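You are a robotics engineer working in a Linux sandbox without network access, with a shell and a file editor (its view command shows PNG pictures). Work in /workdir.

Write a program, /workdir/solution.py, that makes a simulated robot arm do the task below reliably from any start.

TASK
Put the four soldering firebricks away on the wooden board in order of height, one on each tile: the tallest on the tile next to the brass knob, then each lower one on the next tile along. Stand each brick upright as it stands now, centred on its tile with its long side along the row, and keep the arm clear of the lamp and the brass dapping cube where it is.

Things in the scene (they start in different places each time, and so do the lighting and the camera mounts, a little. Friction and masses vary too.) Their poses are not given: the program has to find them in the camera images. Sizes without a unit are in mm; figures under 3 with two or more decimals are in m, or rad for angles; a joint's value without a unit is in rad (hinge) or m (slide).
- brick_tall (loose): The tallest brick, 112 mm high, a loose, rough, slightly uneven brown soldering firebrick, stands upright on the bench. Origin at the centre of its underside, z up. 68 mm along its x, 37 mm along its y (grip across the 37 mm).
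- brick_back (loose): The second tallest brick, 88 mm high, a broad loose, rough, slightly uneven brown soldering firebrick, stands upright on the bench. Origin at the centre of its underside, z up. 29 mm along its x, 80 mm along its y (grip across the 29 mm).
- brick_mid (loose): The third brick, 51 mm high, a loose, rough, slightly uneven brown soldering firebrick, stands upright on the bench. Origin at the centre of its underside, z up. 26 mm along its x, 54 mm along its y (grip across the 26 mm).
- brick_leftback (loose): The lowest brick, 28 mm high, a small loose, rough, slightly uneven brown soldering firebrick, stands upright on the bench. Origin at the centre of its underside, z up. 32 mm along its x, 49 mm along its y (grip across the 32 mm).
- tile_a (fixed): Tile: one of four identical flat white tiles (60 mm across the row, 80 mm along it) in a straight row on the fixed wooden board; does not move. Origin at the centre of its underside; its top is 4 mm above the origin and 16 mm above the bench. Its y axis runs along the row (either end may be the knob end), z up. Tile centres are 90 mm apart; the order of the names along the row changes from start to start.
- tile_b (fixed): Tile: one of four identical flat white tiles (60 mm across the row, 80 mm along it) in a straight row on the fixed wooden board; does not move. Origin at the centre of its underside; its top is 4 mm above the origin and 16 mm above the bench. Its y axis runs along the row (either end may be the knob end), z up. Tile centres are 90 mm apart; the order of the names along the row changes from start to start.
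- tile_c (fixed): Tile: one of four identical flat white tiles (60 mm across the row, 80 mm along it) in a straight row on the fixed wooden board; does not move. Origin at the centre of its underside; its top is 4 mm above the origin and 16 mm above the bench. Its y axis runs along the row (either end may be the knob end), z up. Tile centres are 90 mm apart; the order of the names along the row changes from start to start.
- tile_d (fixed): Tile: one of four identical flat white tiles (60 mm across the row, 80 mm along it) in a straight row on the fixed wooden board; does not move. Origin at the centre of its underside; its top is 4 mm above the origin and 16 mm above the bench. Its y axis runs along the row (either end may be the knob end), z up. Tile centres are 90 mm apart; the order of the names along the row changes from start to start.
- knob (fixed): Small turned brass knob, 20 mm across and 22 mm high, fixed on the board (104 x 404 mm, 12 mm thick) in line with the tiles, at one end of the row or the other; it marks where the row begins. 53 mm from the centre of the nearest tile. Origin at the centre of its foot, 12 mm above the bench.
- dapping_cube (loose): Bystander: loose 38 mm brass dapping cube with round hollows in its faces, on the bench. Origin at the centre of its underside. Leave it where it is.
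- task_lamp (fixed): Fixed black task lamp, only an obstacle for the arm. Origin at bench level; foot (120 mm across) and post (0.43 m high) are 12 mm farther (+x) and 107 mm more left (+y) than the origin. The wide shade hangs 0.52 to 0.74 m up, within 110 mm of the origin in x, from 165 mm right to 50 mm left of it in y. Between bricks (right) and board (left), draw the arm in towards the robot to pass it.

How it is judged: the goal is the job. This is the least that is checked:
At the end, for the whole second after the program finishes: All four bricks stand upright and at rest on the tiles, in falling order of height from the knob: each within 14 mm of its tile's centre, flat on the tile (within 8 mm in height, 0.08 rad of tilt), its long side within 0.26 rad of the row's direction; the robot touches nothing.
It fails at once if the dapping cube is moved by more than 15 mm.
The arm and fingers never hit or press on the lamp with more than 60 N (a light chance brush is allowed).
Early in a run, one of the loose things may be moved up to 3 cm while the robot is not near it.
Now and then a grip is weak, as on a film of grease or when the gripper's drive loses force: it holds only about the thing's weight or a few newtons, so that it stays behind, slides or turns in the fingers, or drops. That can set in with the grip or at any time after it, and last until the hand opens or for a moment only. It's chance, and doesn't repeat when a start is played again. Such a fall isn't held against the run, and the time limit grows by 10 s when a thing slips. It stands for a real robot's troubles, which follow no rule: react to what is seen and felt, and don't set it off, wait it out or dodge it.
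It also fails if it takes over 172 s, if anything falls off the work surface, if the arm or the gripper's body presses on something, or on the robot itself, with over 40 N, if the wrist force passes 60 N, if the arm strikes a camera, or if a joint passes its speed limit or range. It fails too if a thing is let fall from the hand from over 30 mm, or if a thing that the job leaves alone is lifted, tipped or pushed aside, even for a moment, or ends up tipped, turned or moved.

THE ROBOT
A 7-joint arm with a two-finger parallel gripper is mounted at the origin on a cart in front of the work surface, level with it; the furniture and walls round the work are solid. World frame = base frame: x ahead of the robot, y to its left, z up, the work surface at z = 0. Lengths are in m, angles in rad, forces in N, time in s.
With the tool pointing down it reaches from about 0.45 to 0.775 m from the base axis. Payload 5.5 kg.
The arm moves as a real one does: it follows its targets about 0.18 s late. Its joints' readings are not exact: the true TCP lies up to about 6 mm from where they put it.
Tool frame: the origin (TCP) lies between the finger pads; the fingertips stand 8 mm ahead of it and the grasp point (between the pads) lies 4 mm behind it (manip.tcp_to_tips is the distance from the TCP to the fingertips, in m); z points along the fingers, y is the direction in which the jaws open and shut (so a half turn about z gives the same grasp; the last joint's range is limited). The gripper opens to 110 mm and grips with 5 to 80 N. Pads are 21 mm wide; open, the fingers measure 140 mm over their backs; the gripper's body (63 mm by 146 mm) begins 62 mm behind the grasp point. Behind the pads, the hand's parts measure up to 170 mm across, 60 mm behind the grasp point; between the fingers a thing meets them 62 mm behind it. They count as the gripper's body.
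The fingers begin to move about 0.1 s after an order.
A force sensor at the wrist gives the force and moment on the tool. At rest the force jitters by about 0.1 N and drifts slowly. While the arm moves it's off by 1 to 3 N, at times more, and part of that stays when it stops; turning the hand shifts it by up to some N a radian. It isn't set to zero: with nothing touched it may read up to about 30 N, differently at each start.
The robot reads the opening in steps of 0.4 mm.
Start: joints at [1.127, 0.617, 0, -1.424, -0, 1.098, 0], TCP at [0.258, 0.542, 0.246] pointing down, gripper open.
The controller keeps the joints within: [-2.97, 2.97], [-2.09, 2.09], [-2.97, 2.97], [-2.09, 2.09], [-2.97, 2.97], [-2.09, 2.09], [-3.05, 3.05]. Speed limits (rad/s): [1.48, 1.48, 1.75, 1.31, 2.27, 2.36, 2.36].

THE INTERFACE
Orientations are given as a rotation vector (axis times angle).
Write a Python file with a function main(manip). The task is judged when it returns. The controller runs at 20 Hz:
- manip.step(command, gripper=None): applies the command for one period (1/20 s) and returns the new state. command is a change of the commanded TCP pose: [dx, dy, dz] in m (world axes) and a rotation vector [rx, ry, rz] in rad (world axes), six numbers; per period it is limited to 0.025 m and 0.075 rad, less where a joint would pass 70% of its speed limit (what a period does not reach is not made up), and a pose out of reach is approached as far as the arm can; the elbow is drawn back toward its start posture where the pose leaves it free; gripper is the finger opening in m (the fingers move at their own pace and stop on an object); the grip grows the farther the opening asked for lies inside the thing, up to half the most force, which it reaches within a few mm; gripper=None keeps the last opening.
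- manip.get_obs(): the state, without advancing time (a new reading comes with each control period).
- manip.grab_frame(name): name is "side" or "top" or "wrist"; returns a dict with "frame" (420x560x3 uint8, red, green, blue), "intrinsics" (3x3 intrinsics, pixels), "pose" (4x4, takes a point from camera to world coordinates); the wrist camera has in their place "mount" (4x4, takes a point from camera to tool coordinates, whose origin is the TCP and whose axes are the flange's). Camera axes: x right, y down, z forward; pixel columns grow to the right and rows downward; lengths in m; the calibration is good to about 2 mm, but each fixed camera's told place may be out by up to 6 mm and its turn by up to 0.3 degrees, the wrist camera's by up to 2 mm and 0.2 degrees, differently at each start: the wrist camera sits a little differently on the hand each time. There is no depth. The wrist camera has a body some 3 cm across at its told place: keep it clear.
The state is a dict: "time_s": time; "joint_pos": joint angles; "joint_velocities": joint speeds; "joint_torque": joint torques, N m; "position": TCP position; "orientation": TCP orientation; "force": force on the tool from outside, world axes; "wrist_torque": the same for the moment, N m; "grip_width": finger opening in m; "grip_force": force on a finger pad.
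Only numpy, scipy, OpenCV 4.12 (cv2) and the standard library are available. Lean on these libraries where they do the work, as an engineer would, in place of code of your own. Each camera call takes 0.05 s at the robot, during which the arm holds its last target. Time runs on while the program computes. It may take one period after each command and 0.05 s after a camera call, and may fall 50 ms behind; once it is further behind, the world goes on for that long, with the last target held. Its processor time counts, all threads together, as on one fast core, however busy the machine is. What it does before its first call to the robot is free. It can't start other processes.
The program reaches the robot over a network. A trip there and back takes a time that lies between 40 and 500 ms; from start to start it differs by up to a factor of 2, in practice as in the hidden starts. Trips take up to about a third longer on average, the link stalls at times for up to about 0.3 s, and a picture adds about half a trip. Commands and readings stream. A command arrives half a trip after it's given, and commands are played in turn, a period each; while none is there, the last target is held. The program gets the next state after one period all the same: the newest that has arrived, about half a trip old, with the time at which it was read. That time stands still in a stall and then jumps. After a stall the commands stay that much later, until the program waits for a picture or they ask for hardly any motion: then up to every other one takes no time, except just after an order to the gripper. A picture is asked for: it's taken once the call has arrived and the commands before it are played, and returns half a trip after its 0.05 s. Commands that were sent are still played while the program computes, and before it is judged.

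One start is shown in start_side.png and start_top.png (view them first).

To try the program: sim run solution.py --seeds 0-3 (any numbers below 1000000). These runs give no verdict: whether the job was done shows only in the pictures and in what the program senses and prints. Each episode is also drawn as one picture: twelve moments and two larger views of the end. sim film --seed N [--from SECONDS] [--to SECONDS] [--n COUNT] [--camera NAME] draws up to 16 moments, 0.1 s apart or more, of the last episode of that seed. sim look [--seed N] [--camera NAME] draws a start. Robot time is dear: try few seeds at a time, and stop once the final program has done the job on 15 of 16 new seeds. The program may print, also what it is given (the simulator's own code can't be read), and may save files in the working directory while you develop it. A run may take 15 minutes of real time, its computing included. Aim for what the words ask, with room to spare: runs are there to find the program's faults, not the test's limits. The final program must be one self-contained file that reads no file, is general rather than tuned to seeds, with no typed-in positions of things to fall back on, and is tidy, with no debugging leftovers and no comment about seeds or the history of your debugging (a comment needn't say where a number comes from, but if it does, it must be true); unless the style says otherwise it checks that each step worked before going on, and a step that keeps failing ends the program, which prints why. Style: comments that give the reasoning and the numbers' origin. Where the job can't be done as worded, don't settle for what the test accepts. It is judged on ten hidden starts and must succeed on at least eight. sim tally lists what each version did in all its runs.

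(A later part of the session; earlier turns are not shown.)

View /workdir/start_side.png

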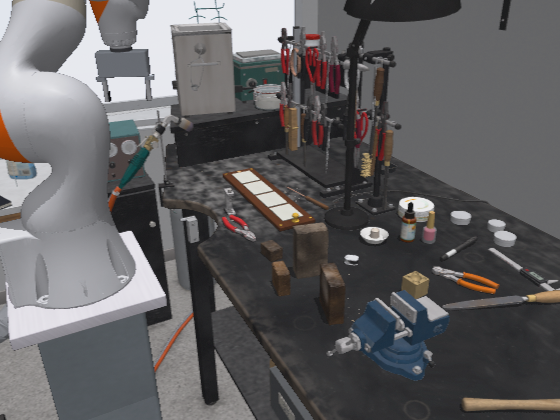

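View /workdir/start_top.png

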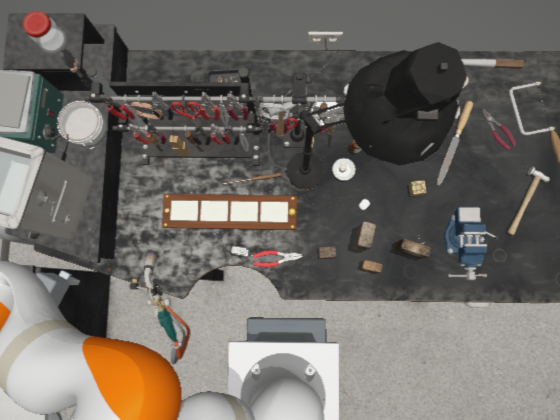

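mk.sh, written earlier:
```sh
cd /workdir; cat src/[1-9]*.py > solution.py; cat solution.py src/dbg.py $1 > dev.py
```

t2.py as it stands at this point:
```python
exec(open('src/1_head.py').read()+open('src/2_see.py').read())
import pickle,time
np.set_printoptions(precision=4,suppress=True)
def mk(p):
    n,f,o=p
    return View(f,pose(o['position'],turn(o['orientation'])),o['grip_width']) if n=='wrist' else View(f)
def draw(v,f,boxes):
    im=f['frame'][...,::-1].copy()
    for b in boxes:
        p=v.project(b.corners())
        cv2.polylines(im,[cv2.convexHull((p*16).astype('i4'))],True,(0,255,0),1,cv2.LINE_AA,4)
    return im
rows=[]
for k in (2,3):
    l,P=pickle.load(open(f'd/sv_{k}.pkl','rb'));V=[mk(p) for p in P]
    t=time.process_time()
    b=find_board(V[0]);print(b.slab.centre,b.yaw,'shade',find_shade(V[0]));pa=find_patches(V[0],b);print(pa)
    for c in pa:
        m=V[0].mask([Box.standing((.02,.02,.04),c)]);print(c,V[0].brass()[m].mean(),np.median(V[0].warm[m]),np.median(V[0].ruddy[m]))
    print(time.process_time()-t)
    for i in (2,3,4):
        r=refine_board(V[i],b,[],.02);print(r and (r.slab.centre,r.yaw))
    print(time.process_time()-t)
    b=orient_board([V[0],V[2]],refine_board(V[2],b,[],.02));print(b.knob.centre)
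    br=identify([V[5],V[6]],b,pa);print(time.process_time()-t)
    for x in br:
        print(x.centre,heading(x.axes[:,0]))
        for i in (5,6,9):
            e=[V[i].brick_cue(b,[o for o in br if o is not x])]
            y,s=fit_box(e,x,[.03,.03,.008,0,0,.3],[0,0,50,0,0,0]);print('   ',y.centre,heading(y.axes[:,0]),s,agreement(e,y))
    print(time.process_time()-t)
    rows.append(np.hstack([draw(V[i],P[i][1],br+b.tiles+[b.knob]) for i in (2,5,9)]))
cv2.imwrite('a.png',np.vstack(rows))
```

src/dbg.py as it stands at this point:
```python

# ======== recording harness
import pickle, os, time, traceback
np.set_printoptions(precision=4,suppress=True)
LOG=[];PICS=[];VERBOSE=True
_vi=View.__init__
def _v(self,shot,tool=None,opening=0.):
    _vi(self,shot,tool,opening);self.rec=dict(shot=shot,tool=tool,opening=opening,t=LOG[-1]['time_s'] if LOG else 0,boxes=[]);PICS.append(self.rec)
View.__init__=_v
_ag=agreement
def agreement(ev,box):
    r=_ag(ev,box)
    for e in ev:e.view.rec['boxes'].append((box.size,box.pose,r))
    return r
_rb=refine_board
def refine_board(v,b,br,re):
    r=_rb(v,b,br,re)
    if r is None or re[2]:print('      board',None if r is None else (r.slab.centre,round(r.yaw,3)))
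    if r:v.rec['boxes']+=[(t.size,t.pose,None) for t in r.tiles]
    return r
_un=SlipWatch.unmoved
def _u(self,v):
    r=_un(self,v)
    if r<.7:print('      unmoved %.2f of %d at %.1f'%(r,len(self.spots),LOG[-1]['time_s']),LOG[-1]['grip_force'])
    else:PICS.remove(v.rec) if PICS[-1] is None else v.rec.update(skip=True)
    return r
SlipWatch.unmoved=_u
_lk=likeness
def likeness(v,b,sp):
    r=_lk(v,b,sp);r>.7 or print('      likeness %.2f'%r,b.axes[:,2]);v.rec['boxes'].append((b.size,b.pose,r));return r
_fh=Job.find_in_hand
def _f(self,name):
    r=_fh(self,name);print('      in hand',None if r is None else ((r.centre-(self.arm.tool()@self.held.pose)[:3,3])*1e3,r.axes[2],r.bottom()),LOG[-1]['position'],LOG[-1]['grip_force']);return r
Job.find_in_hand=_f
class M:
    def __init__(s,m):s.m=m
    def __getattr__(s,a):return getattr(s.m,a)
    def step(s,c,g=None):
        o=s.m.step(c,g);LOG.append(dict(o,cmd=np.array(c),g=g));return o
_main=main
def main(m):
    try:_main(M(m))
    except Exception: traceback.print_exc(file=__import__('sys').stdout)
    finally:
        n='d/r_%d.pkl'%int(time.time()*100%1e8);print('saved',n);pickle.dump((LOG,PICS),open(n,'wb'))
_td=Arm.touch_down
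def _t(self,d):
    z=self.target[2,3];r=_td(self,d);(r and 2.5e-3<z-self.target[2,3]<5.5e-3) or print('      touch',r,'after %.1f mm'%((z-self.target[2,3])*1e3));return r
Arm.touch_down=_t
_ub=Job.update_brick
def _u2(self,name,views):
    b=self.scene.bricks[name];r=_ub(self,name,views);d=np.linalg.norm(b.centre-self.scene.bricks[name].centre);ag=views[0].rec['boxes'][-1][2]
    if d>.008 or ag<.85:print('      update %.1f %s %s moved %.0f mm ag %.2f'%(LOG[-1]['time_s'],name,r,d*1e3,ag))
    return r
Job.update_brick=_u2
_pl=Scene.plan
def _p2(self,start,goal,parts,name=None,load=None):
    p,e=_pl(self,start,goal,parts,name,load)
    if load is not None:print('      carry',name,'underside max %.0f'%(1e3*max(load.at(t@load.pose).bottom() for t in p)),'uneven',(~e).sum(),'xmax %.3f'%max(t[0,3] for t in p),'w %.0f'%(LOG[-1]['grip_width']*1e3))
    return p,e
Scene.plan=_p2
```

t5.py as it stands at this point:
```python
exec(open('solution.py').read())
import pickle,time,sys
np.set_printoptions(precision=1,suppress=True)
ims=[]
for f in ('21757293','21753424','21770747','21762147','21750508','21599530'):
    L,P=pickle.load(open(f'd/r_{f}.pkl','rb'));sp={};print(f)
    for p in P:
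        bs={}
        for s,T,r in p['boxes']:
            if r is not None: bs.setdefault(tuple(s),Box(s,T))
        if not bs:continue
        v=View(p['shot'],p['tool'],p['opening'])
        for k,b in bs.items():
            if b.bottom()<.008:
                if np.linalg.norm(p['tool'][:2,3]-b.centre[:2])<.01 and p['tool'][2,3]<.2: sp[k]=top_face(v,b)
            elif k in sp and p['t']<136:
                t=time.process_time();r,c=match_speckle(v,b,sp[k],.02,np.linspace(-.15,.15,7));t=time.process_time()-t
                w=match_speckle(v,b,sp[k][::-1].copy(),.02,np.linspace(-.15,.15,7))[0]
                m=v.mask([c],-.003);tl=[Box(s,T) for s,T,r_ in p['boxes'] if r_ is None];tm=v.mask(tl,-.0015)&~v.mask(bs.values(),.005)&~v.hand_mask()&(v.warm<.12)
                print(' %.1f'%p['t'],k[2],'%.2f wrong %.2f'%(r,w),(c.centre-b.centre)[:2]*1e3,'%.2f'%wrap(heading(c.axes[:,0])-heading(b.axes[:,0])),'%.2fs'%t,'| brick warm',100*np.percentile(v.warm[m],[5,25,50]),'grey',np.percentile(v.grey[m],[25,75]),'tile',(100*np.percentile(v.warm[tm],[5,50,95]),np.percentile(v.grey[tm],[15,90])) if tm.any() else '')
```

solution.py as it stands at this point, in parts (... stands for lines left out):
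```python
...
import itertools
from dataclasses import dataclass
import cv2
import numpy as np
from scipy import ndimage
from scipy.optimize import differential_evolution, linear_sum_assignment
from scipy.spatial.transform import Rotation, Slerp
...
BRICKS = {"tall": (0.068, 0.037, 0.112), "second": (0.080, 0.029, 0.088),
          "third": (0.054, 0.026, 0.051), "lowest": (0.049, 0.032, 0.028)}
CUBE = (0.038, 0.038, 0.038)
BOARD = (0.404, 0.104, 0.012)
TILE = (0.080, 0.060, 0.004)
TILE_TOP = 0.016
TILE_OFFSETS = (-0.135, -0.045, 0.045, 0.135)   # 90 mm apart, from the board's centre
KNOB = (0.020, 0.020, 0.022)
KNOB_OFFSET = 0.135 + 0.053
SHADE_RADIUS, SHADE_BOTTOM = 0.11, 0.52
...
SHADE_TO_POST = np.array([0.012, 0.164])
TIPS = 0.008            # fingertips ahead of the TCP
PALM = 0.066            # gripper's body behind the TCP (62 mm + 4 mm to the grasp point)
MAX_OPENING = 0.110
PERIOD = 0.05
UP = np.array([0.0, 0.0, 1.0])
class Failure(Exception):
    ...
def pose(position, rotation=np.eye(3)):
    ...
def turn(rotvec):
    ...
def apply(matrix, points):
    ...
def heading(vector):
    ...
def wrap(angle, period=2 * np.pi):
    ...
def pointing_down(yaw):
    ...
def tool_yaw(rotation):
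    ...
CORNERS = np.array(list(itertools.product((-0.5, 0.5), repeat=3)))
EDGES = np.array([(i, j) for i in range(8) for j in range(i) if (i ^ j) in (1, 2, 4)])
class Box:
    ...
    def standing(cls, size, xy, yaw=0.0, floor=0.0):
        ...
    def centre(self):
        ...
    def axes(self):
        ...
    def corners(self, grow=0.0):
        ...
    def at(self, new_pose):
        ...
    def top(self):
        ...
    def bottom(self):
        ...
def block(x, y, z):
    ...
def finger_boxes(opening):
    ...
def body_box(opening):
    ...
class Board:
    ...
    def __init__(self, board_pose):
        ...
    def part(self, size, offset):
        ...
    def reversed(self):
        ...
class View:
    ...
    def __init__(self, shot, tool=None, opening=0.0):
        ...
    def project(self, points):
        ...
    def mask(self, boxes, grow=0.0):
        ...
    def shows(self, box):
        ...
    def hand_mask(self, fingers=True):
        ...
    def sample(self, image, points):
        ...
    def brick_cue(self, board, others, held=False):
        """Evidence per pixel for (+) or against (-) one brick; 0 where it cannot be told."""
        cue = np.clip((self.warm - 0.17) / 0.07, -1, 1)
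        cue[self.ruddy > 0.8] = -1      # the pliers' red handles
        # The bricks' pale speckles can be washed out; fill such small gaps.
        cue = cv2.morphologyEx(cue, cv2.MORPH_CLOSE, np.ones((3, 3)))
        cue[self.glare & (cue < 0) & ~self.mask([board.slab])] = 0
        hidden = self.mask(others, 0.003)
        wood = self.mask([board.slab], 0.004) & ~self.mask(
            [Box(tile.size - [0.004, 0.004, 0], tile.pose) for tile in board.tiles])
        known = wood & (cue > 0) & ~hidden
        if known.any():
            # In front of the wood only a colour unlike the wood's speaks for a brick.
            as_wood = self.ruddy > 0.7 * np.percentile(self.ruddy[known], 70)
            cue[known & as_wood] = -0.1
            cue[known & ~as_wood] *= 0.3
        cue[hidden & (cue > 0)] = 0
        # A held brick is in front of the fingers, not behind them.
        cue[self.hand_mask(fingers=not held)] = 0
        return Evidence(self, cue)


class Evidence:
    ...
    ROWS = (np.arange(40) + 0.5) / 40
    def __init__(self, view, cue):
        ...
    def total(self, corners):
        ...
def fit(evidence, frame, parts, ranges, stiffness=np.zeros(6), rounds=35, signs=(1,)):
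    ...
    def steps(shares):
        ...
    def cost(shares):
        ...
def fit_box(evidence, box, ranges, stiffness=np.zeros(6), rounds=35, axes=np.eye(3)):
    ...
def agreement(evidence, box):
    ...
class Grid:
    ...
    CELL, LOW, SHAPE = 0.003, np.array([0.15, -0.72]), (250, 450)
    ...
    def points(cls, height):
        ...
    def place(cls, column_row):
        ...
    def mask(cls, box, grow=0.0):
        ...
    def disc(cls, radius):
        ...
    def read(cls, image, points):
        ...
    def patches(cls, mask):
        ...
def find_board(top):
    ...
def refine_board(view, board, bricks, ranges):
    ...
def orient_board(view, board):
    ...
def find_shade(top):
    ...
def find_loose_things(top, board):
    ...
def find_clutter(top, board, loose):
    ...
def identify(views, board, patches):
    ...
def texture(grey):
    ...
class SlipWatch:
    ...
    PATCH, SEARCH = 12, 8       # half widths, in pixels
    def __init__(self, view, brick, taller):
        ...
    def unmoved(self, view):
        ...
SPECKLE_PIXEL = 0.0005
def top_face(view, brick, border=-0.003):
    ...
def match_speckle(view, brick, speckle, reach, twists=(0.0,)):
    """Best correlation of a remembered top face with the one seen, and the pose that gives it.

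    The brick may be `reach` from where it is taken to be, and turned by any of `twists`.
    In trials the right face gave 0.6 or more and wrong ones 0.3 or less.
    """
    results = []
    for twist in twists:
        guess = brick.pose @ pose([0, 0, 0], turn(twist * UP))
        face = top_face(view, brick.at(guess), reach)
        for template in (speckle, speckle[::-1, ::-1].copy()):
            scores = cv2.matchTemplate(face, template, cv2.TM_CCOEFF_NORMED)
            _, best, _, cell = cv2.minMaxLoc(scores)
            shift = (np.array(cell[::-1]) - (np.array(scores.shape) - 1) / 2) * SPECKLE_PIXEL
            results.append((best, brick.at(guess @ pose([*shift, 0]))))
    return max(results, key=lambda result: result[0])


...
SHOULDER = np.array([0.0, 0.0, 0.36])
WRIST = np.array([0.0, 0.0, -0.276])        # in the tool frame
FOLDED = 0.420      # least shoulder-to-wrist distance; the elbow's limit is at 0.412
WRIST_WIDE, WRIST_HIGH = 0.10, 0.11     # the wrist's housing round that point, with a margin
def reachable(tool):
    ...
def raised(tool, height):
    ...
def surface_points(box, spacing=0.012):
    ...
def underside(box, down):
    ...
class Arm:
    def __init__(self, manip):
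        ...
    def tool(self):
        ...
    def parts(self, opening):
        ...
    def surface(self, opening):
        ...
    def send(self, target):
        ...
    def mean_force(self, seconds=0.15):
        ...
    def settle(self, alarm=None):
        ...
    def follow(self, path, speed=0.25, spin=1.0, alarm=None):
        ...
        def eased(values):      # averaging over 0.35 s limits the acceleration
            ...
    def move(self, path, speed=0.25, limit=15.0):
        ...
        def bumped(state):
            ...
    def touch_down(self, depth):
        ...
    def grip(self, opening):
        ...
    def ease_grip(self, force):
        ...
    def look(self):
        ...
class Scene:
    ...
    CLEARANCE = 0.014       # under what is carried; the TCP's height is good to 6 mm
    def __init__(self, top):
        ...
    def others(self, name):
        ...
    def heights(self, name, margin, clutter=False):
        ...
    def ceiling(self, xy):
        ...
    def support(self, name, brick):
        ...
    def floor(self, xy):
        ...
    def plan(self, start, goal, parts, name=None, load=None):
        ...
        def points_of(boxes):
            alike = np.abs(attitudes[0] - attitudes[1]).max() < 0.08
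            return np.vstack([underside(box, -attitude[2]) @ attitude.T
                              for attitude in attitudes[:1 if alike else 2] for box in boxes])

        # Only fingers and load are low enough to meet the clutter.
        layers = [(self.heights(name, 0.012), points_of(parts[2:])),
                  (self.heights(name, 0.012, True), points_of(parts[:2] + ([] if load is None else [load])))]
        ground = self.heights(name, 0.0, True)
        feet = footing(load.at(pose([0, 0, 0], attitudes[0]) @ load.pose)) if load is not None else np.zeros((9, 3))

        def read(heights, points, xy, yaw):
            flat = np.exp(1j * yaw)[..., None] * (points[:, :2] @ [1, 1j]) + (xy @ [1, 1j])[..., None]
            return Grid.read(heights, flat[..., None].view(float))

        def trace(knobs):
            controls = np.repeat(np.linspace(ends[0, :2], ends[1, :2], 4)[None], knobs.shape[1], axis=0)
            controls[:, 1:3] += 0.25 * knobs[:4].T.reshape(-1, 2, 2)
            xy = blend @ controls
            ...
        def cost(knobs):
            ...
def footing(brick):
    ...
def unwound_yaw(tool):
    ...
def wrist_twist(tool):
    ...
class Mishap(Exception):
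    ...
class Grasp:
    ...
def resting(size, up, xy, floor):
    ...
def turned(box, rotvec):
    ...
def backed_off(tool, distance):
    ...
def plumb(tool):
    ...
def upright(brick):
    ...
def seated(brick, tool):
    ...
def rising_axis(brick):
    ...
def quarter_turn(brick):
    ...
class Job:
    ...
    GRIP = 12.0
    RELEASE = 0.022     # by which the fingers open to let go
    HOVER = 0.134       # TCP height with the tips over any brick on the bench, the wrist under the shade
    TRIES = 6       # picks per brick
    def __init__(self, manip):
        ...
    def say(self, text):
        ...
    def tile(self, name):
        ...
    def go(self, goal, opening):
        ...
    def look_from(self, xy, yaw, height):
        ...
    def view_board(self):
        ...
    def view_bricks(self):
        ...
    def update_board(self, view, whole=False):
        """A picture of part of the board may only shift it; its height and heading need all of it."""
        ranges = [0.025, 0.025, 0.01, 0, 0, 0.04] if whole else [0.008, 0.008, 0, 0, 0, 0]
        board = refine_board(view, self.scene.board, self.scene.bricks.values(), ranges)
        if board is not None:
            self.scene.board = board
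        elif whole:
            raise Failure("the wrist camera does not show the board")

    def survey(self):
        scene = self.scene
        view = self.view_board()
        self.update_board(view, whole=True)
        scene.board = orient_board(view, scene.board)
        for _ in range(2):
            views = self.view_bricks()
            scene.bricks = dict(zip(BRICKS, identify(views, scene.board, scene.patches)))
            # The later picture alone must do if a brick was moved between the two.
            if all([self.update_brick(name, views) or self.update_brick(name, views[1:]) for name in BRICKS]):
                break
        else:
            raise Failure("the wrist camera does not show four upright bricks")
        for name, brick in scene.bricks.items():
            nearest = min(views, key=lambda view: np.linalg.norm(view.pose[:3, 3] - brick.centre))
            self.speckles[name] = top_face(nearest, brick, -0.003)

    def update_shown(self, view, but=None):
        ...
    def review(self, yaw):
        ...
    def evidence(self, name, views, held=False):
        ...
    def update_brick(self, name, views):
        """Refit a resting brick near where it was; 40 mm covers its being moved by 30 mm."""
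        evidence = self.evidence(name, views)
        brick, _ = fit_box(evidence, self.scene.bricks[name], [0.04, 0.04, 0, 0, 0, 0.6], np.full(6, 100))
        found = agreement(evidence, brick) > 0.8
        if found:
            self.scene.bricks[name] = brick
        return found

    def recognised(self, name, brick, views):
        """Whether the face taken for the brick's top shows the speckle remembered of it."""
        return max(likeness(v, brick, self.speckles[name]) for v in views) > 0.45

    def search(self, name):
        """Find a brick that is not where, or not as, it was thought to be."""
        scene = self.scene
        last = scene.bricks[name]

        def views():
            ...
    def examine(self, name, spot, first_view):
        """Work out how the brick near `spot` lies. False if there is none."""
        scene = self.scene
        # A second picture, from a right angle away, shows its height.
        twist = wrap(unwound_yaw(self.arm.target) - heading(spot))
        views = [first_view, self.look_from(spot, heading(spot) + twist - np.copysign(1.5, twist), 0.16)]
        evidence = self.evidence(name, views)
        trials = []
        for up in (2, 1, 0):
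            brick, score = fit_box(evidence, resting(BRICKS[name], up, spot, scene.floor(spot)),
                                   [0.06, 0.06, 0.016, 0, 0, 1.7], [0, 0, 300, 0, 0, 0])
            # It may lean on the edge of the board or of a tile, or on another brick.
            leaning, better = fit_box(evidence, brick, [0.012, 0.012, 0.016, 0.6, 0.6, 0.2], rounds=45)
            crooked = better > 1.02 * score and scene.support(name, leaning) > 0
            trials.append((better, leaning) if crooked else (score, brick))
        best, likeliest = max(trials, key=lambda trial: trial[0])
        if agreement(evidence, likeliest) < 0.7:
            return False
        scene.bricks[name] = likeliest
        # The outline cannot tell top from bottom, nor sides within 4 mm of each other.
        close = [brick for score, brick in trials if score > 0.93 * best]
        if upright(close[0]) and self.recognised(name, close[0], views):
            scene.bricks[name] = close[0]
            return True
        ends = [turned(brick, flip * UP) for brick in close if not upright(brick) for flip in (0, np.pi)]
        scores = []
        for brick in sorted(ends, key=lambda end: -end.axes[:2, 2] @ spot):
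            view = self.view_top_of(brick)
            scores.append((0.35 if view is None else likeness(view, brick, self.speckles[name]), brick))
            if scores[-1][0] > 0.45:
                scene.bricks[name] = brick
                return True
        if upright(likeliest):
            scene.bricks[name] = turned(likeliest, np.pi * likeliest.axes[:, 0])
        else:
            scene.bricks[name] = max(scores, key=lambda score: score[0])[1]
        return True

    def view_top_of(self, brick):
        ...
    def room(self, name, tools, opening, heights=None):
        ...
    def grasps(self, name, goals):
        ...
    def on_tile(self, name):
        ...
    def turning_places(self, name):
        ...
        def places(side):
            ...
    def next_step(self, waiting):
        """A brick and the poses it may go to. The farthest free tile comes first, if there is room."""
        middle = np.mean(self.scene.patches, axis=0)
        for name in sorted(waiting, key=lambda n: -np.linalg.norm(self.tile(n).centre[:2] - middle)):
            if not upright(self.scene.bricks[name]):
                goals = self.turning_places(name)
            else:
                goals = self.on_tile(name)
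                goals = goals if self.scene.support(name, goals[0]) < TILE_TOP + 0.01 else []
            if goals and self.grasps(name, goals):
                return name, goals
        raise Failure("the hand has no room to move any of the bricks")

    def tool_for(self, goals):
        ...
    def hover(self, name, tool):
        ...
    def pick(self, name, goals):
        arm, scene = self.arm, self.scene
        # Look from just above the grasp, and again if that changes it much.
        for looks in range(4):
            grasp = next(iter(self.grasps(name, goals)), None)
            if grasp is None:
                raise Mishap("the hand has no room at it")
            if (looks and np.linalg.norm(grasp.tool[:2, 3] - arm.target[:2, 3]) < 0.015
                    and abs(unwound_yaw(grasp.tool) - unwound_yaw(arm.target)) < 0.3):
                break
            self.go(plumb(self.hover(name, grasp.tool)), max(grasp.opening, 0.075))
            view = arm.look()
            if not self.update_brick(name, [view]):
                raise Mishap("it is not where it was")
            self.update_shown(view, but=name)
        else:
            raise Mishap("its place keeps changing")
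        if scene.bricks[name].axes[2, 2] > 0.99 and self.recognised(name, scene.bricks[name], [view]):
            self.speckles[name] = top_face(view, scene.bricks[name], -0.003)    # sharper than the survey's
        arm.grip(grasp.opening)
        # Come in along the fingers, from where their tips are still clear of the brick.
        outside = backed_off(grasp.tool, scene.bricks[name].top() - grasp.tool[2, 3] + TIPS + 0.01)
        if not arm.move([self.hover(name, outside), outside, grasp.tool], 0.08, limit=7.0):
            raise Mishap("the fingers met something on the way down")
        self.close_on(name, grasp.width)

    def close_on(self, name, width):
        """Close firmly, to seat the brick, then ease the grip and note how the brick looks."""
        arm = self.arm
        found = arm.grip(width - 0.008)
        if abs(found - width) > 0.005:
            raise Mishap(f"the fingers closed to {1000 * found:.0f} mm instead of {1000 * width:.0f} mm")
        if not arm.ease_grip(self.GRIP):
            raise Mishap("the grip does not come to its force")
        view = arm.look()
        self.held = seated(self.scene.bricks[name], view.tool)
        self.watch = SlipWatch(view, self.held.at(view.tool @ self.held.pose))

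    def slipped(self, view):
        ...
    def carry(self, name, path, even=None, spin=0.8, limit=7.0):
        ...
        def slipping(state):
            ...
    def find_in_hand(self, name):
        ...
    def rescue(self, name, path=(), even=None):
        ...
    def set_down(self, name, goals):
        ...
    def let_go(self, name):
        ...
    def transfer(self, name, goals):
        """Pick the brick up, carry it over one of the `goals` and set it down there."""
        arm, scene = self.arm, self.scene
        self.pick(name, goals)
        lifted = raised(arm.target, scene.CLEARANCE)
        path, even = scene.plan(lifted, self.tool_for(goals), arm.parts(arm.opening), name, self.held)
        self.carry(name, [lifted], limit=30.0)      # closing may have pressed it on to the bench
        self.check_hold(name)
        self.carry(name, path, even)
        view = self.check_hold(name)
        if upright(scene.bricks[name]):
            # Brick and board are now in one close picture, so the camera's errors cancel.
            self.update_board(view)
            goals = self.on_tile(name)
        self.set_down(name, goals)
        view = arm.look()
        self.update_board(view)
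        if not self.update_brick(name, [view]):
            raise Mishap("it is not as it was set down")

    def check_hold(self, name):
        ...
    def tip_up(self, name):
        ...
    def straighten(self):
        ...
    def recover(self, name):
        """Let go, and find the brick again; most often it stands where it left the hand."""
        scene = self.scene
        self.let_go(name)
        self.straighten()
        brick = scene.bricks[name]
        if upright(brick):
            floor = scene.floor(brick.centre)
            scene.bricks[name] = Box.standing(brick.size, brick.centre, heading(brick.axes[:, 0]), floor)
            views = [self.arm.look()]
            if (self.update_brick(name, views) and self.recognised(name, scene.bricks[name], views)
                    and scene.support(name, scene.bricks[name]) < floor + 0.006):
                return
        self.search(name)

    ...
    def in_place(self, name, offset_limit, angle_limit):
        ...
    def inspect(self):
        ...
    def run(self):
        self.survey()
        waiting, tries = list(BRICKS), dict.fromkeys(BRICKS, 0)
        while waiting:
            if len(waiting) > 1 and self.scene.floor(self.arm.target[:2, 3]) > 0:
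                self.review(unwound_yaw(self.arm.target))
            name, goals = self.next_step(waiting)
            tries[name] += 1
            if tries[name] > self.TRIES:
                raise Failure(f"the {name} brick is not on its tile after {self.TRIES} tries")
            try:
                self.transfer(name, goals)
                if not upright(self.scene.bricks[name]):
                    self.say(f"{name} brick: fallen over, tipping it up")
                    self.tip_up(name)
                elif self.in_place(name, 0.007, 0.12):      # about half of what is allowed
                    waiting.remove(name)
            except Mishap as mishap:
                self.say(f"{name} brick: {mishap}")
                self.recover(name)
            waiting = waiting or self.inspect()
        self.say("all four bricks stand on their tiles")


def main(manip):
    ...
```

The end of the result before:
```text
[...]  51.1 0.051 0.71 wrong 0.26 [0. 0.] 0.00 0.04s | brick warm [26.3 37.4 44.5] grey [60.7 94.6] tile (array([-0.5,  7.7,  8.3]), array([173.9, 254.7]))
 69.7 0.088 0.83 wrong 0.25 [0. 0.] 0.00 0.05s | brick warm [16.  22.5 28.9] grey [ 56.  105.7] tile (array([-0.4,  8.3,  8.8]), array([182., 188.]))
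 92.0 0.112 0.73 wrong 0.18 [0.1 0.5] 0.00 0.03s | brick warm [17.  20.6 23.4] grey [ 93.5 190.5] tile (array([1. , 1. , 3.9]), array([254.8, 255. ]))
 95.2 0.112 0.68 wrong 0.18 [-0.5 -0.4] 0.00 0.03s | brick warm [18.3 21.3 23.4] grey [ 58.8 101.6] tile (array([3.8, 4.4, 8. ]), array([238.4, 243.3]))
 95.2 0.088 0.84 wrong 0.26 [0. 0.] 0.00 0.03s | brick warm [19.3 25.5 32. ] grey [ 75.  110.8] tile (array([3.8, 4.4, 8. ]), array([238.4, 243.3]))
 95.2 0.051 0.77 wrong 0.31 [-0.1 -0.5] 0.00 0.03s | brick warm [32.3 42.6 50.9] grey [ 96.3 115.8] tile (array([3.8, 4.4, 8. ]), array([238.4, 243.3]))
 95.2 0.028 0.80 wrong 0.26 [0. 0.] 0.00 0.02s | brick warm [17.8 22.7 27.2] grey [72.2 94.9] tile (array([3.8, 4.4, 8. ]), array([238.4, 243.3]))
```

```bash
cd /workdir; python3 - <<'E'
def sub(s,a,b,n=1):
    assert s.count(a)>=1,a
    return s.replace(a,b)
s=open('src/2_see.py').read()
s=sub(s,'''        # The bricks' pale speckles''','''        on_board = self.mask([board.slab], -0.002)
        if on_board.any():      # against the white tiles a sooty face shows better by its darkness
            dark = (0.55 - self.grey / np.percentile(self.grey, 99.5)) / 0.15 + (self.warm - 0.11) / 0.05
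            cue[on_board] = np.maximum(cue, np.clip(dark, -1, 1))[on_board]
        # The bricks' pale speckles''')
s=sub(s,"cue[hidden & (cue > 0)] = 0","cue[self.mask(others) | hidden & (cue > 0)] = 0")
s=sub(s,"wrong ones 0.3 or less","wrong ones under 0.4")
open('src/2_see.py','w').write(s)

s=open('src/3_move.py').read()
s=sub(s,'''        ground = self.heights(name, 0.0, True)
''','''        ground = self.heights(name, 0.0, True)
        if load is not None:        # where it starts and ends, its neighbours may be within the margin
            spots = Grid.mask(load.at(start @ load.pose), 0.004) | Grid.mask(load.at(goal @ load.pose), 0.004)
            layers[1][0][spots] = ground[spots]
''')
open('src/3_move.py','w').write(s)

s=open('src/4_job.py').read()
s=sub(s,'''"""A picture of part of the board may only shift it; its height and heading need all of it."""''','''"""A close picture may shift the board only across the row: bricks hide the tiles' ends."""''')
s=sub(s,"[0.008, 0.008, 0, 0, 0, 0]","[0, 0.008, 0, 0, 0, 0]")
s=sub(s,'''        """Refit a resting brick near where it was; 40 mm covers its being moved by 30 mm."""
        evidence = self.evidence(name, views)
        brick, _ = fit_box(evidence, self.scene.bricks[name], [0.04''','''        """Refit a resting brick near where it was; 40 mm covers its being moved by 30 mm."""
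        brick = self.scene.bricks[name]
        if brick.axes[2, 2] > 0.99 and self.scene.floor(brick.centre) > 0 and name in self.speckles:
            # On the board its outline is lost against wood and neighbours, but its top is clear.
            score, match = match_speckle(views[-1], brick, self.speckles[name], 0.025, np.linspace(-0.2, 0.2, 9))
            if score > self.SAME_FACE:
                self.scene.bricks[name] = match
                return True
        evidence = self.evidence(name, views)
        brick, _ = fit_box(evidence, brick, [0.04''')
s=sub(s,'''    def recognised(self, name, brick, views):
        """Whether the face taken for the brick's top shows the speckle remembered of it."""
        return max(likeness(v, brick, self.speckles[name]) for v in views) > 0.45
''','''    def likeness(self, name, brick, views):
        """How well the face taken for the brick's top shows the speckle remembered of it."""
        return max(match_speckle(view, brick, self.speckles[name], 0.006, (-0.06, 0, 0.06))[0] for view in views)

    def recognised(self, name, brick, views):
        return self.likeness(name, brick, views) > self.SAME_FACE
''')
s=sub(s,"scores.append((0.35 if view is None else likeness(view, brick, self.speckles[name]), brick))","# An end that cannot be seen is likelier than one that is seen not to match.\n            scores.append((self.SAME_FACE if view is None else self.likeness(name, brick, [view]), brick))")
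s=sub(s,"scores[-1][0] > 0.45","scores[-1][0] > self.SAME_FACE")
s=sub(s,"    TRIES = 6 ","    SAME_FACE = 0.48    # speckle correlation between that of right and of wrong faces\n    TRIES = 6 ")
s=s.replace("brick, -0.003)","brick)").replace("scene.bricks[name], -0.003)","scene.bricks[name])")
s=sub(s,'''        self.watch = SlipWatch(view, self.held.at(view.tool @ self.held.pose))''','''        taller = [box for box in self.scene.others(name) if box.top() > self.scene.bricks[name].top()]
        self.watch = SlipWatch(view, self.held.at(view.tool @ self.held.pose), taller)''')
s=sub(s,'''            if len(waiting) > 1 and self.scene.floor(self.arm.target[:2, 3]) > 0:
                self.review(unwound_yaw(self.arm.target))
''','')
s=sub(s,'''                    waiting.remove(name)
''','''                    waiting.remove(name)
                    if len(waiting) > 1:
                        self.review(unwound_yaw(self.arm.target))
''')
s=sub(s,"if scene.bricks[name].axes[2, 2] > 0.99 and self.recognised(name, scene.bricks[name], [view]):\n            self.speckles[name] = top_face(view, scene.bricks[name])","brick = scene.bricks[name]\n        if brick.axes[2, 2] > 0.99 and scene.floor(brick.centre) == 0 and self.recognised(name, brick, [view]):\n            self.speckles[name] = top_face(view, brick)")
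s=sub(s,"scene.bricks[name].top() - grasp.tool[2, 3] + TIPS","brick.top() - grasp.tool[2, 3] + TIPS")
open('src/4_job.py','w').write(s)
s=open('src/dbg.py').read()
a=s.index('_lk=');b=s.index('_fh=')
s=s[:a]+'''_lk=match_speckle
def match_speckle(v,b,*a):
    r,c=_lk(v,b,*a);r>.6 or print('      likeness %.2f at %.1f'%(r,LOG[-1]['time_s']),b.size[2],b.axes[:,2]);v.rec['boxes'].append((c.size,c.pose,r));return r,c
'''+s[b:]
s=s.replace("ag=views[0].rec['boxes'][-1][2]","ag=views[-1].rec['boxes'][-1][2]").replace("ag<.85","not r or (ag<.85 and b.bottom()<.008)")
open('src/dbg.py','w').write(s)
E
sh mk.sh; cat > t6.py <<'E'
exec(open('solution.py').read())
import pickle
ims=[]
for f,ts in (('21770747',(98.4,100.3,102.9)),('21757293',(36.6,57.1,76.7)),('21599530',(32.1,51.1,95.2))):
    L,P=pickle.load(open(f'd/r_{f}.pkl','rb'));r=[]
    for p in P:
        tl=[T for s,T,r_ in p['boxes'] if r_ is None]
        if tl:T=tl[0]@pose([.135,0,-.008]);b=Board(T)
        if round(p['t'],1) in ts and p['boxes']:
            v=View(p['shot'],p['tool'],p['opening']);r.append(((v.brick_cue(b,[]).cue+1)*127).astype('u1'))
    ims.append(np.hstack(r[:3]))
cv2.imwrite('a.png',np.vstack(ims))
E
python3 t6.py;  sim run dev.py --seeds 13;sim run dev.py --seeds 15-18
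```

View /workdir/a.png

```text
seed 13: ran (94.48 s, 2.77 s of it while the program computed)
  peaks (forces smoothed over 0.04 s; joint_speed as a share of its limit): {'wrist_N': 23.24, 'joint_speed': 0.46}
  printed:
          board (array([0.5313, 0.1835, 0.0075]), np.float64(1.513))
          carry tall underside max 32 uneven 0 xmax 0.539 w 36
      29.0 s  tall brick: 0.8 mm off its tile's centre, 0.00 rad off the row
          carry second underside max 32 uneven 0 xmax 0.532 w 29
          board None
      49.8 s  second brick: 1.1 mm off its tile's centre, 0.00 rad off the row
          carry third underside max 32 uneven 0 xmax 0.528 w 25
      71.7 s  third brick: 0.8 mm off its tile's centre, 0.00 rad off the row
          carry lowest underside max 32 uneven 0 xmax 0.524 w 32
      89.9 s  lowest brick: 0.8 mm off its tile's centre, 0.00 rad off the row
          board (array([0.5311, 0.1835, 0.0072]), np.float64(-1.63))
      92.9 s  tall brick: 0.5 mm off its tile's centre, 0.00 rad off the row
      92.9 s  second brick: 1.4 mm off its tile's centre, 0.00 rad off the row
      92.9 s  third brick: 2.2 mm off its tile's centre, 0.00 rad off the row
      92.9 s  lowest brick: 3.1 mm off its tile's centre, 0.00 rad off the row
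      92.9 s  all four bricks stand on their tiles
    saved d/r_21797838.pkl
seed 13 drawn, picture: /workdir/pics/film_28_13.png
1 run
seed 15: ran (102.79 s, 2.74 s of it while the program computed)
  peaks (forces smoothed over 0.04 s; joint_speed as a share of its limit): {'wrist_N': 20.39, 'joint_speed': 0.44}
  printed:
          board (array([0.525 , 0.1848, 0.0074]), np.float64(1.468))
          carry lowest underside max 65 uneven 9 xmax 0.552 w 32
          touch False after 9.0 mm
      30.7 s  lowest brick: 2.6 mm off its tile's centre, 0.00 rad off the row
          carry third underside max 31 uneven 0 xmax 0.549 w 26
      54.7 s  third brick: 1.5 mm off its tile's centre, 0.00 rad off the row
          carry second underside max 49 uneven 1 xmax 0.545 w 29
      74.9 s  second brick: 1.6 mm off its tile's centre, 0.00 rad off the row
          carry tall underside max 49 uneven 5 xmax 0.514 w 37
      98.1 s  tall brick: 1.6 mm off its tile's centre, 0.00 rad off the row
          board (array([0.5251, 0.1845, 0.0068]), np.float64(1.469))
     101.3 s  tall brick: 2.8 mm off its tile's centre, 0.00 rad off the row
     101.3 s  second brick: 1.8 mm off its tile's centre, 0.00 rad off the row
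     101.3 s  third brick: 1.8 mm off its tile's centre, 0.00 rad off the row
     101.3 s  lowest brick: 3.1 mm off its tile's centre, 0.00 rad off the row
     101.3 s  all four bricks stand on their tiles
    saved d/r_21812653.pkl
seed 16: ran (94.5 s, 2.86 s of it while the program computed)
  peaks (forces smoothed over 0.04 s; joint_speed as a share of its limit): {'wrist_N': 28.94, 'joint_speed': 0.45}
  printed:
          board (array([0.5208, 0.1615, 0.0072]), np.float64(1.53))
          carry lowest underside max 49 uneven 0 xmax 0.546 w 32
      28.2 s  lowest brick: 0.6 mm off its tile's centre, 0.00 rad off the row
          carry third underside max 31 uneven 0 xmax 0.550 w 25
      50.5 s  third brick: 0.1 mm off its tile's centre, 0.00 rad off the row
          carry second underside max 49 uneven 0 xmax 0.549 w 29
      70.6 s  second brick: 0.2 mm off its tile's centre, 0.00 rad off the row
          carry tall underside max 50 uneven 5 xmax 0.517 w 36
      89.7 s  tall brick: 0.6 mm off its tile's centre, 0.00 rad off the row
          board (array([0.5206, 0.161 , 0.0066]), np.float64(1.529))
      92.9 s  tall brick: 5.0 mm off its tile's centre, 0.00 rad off the row
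      92.9 s  second brick: 3.0 mm off its tile's centre, 0.00 rad off the row
      92.9 s  third brick: 2.5 mm off its tile's centre, 0.00 rad off the row
      92.9 s  lowest brick: 1.6 mm off its tile's centre, 0.00 rad off the row
      92.9 s  all four bricks stand on their tiles
    saved d/r_21809779.pkl
seed 17: ran (97.11 s, 3.03 s of it while the program computed)
  peaks (forces smoothed over 0.04 s; joint_speed as a share of its limit): {'wrist_N': 21.18, 'joint_speed': 0.33}
  printed:
          board (array([0.5315, 0.1465, 0.0076]), np.float64(1.532))
          carry tall underside max 42 uneven 7 xmax 0.539 w 36
      30.1 s  tall brick: 0.2 mm off its tile's centre, 0.00 rad off the row
          carry second underside max 42 uneven 1 xmax 0.529 w 29
      53.6 s  second brick: 0.2 mm off its tile's centre, 0.00 rad off the row
          carry third underside max 32 uneven 0 xmax 0.528 w 26
      74.1 s  third brick: 0.2 mm off its tile's centre, 0.00 rad off the row
          carry lowest underside max 32 uneven 0 xmax 0.526 w 32
      92.1 s  lowest brick: 0.2 mm off its tile's centre, 0.00 rad off the row
          board (array([0.5315, 0.1456, 0.0072]), np.float64(-1.61))
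      95.5 s  tall brick: 1.4 mm off its tile's centre, 0.00 rad off the row
      95.5 s  second brick: 0.4 mm off its tile's centre, 0.00 rad off the row
      95.5 s  third brick: 0.7 mm off its tile's centre, 0.00 rad off the row
      95.5 s  lowest brick: 1.2 mm off its tile's centre, 0.00 rad off the row
      95.5 s  all four bricks stand on their tiles
    saved d/r_21808830.pkl
seed 18: ran (105.5 s, 2.9 s of it while the program computed)
  peaks (forces smoothed over 0.04 s; joint_speed as a share of its limit): {'wrist_N': 21.13, 'joint_speed': 0.47}
  printed:
          board (array([0.5157, 0.1769, 0.008 ]), np.float64(1.474))
          carry lowest underside max 52 uneven 10 xmax 0.549 w 32
      30.4 s  lowest brick: 0.2 mm off its tile's centre, 0.00 rad off the row
          carry third underside max 104 uneven 0 xmax 0.539 w 54
      54.0 s  third brick: 0.3 mm off its tile's centre, 0.00 rad off the row
      64.0 s  second brick: the grip does not come to its force
          carry second underside max 50 uneven 0 xmax 0.510 w 29
      81.8 s  second brick: 0.6 mm off its tile's centre, 0.00 rad off the row
          carry tall underside max 50 uneven 3 xmax 0.534 w 36
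     101.1 s  tall brick: 0.6 mm off its tile's centre, 0.00 rad off the row
          board (array([0.5155, 0.1769, 0.0076]), np.float64(1.474))
     103.9 s  tall brick: 0.3 mm off its tile's centre, 0.00 rad off the row
     103.9 s  second brick: 0.4 mm off its tile's centre, 0.00 rad off the row
     103.9 s  third brick: 0.9 mm off its tile's centre, 0.00 rad off the row
     103.9 s  lowest brick: 2.1 mm off its tile's centre, 0.00 rad off the row
     103.9 s  all four bricks stand on their tiles
    saved d/r_21811334.pkl
seed 15 drawn, picture: /workdir/pics/film_32_15.png
seed 16 drawn, picture: /workdir/pics/film_32_16.png
seed 17 drawn, picture: /workdir/pics/film_32_17.png
seed 18 drawn, picture: /workdir/pics/film_32_18.png
4 run
```

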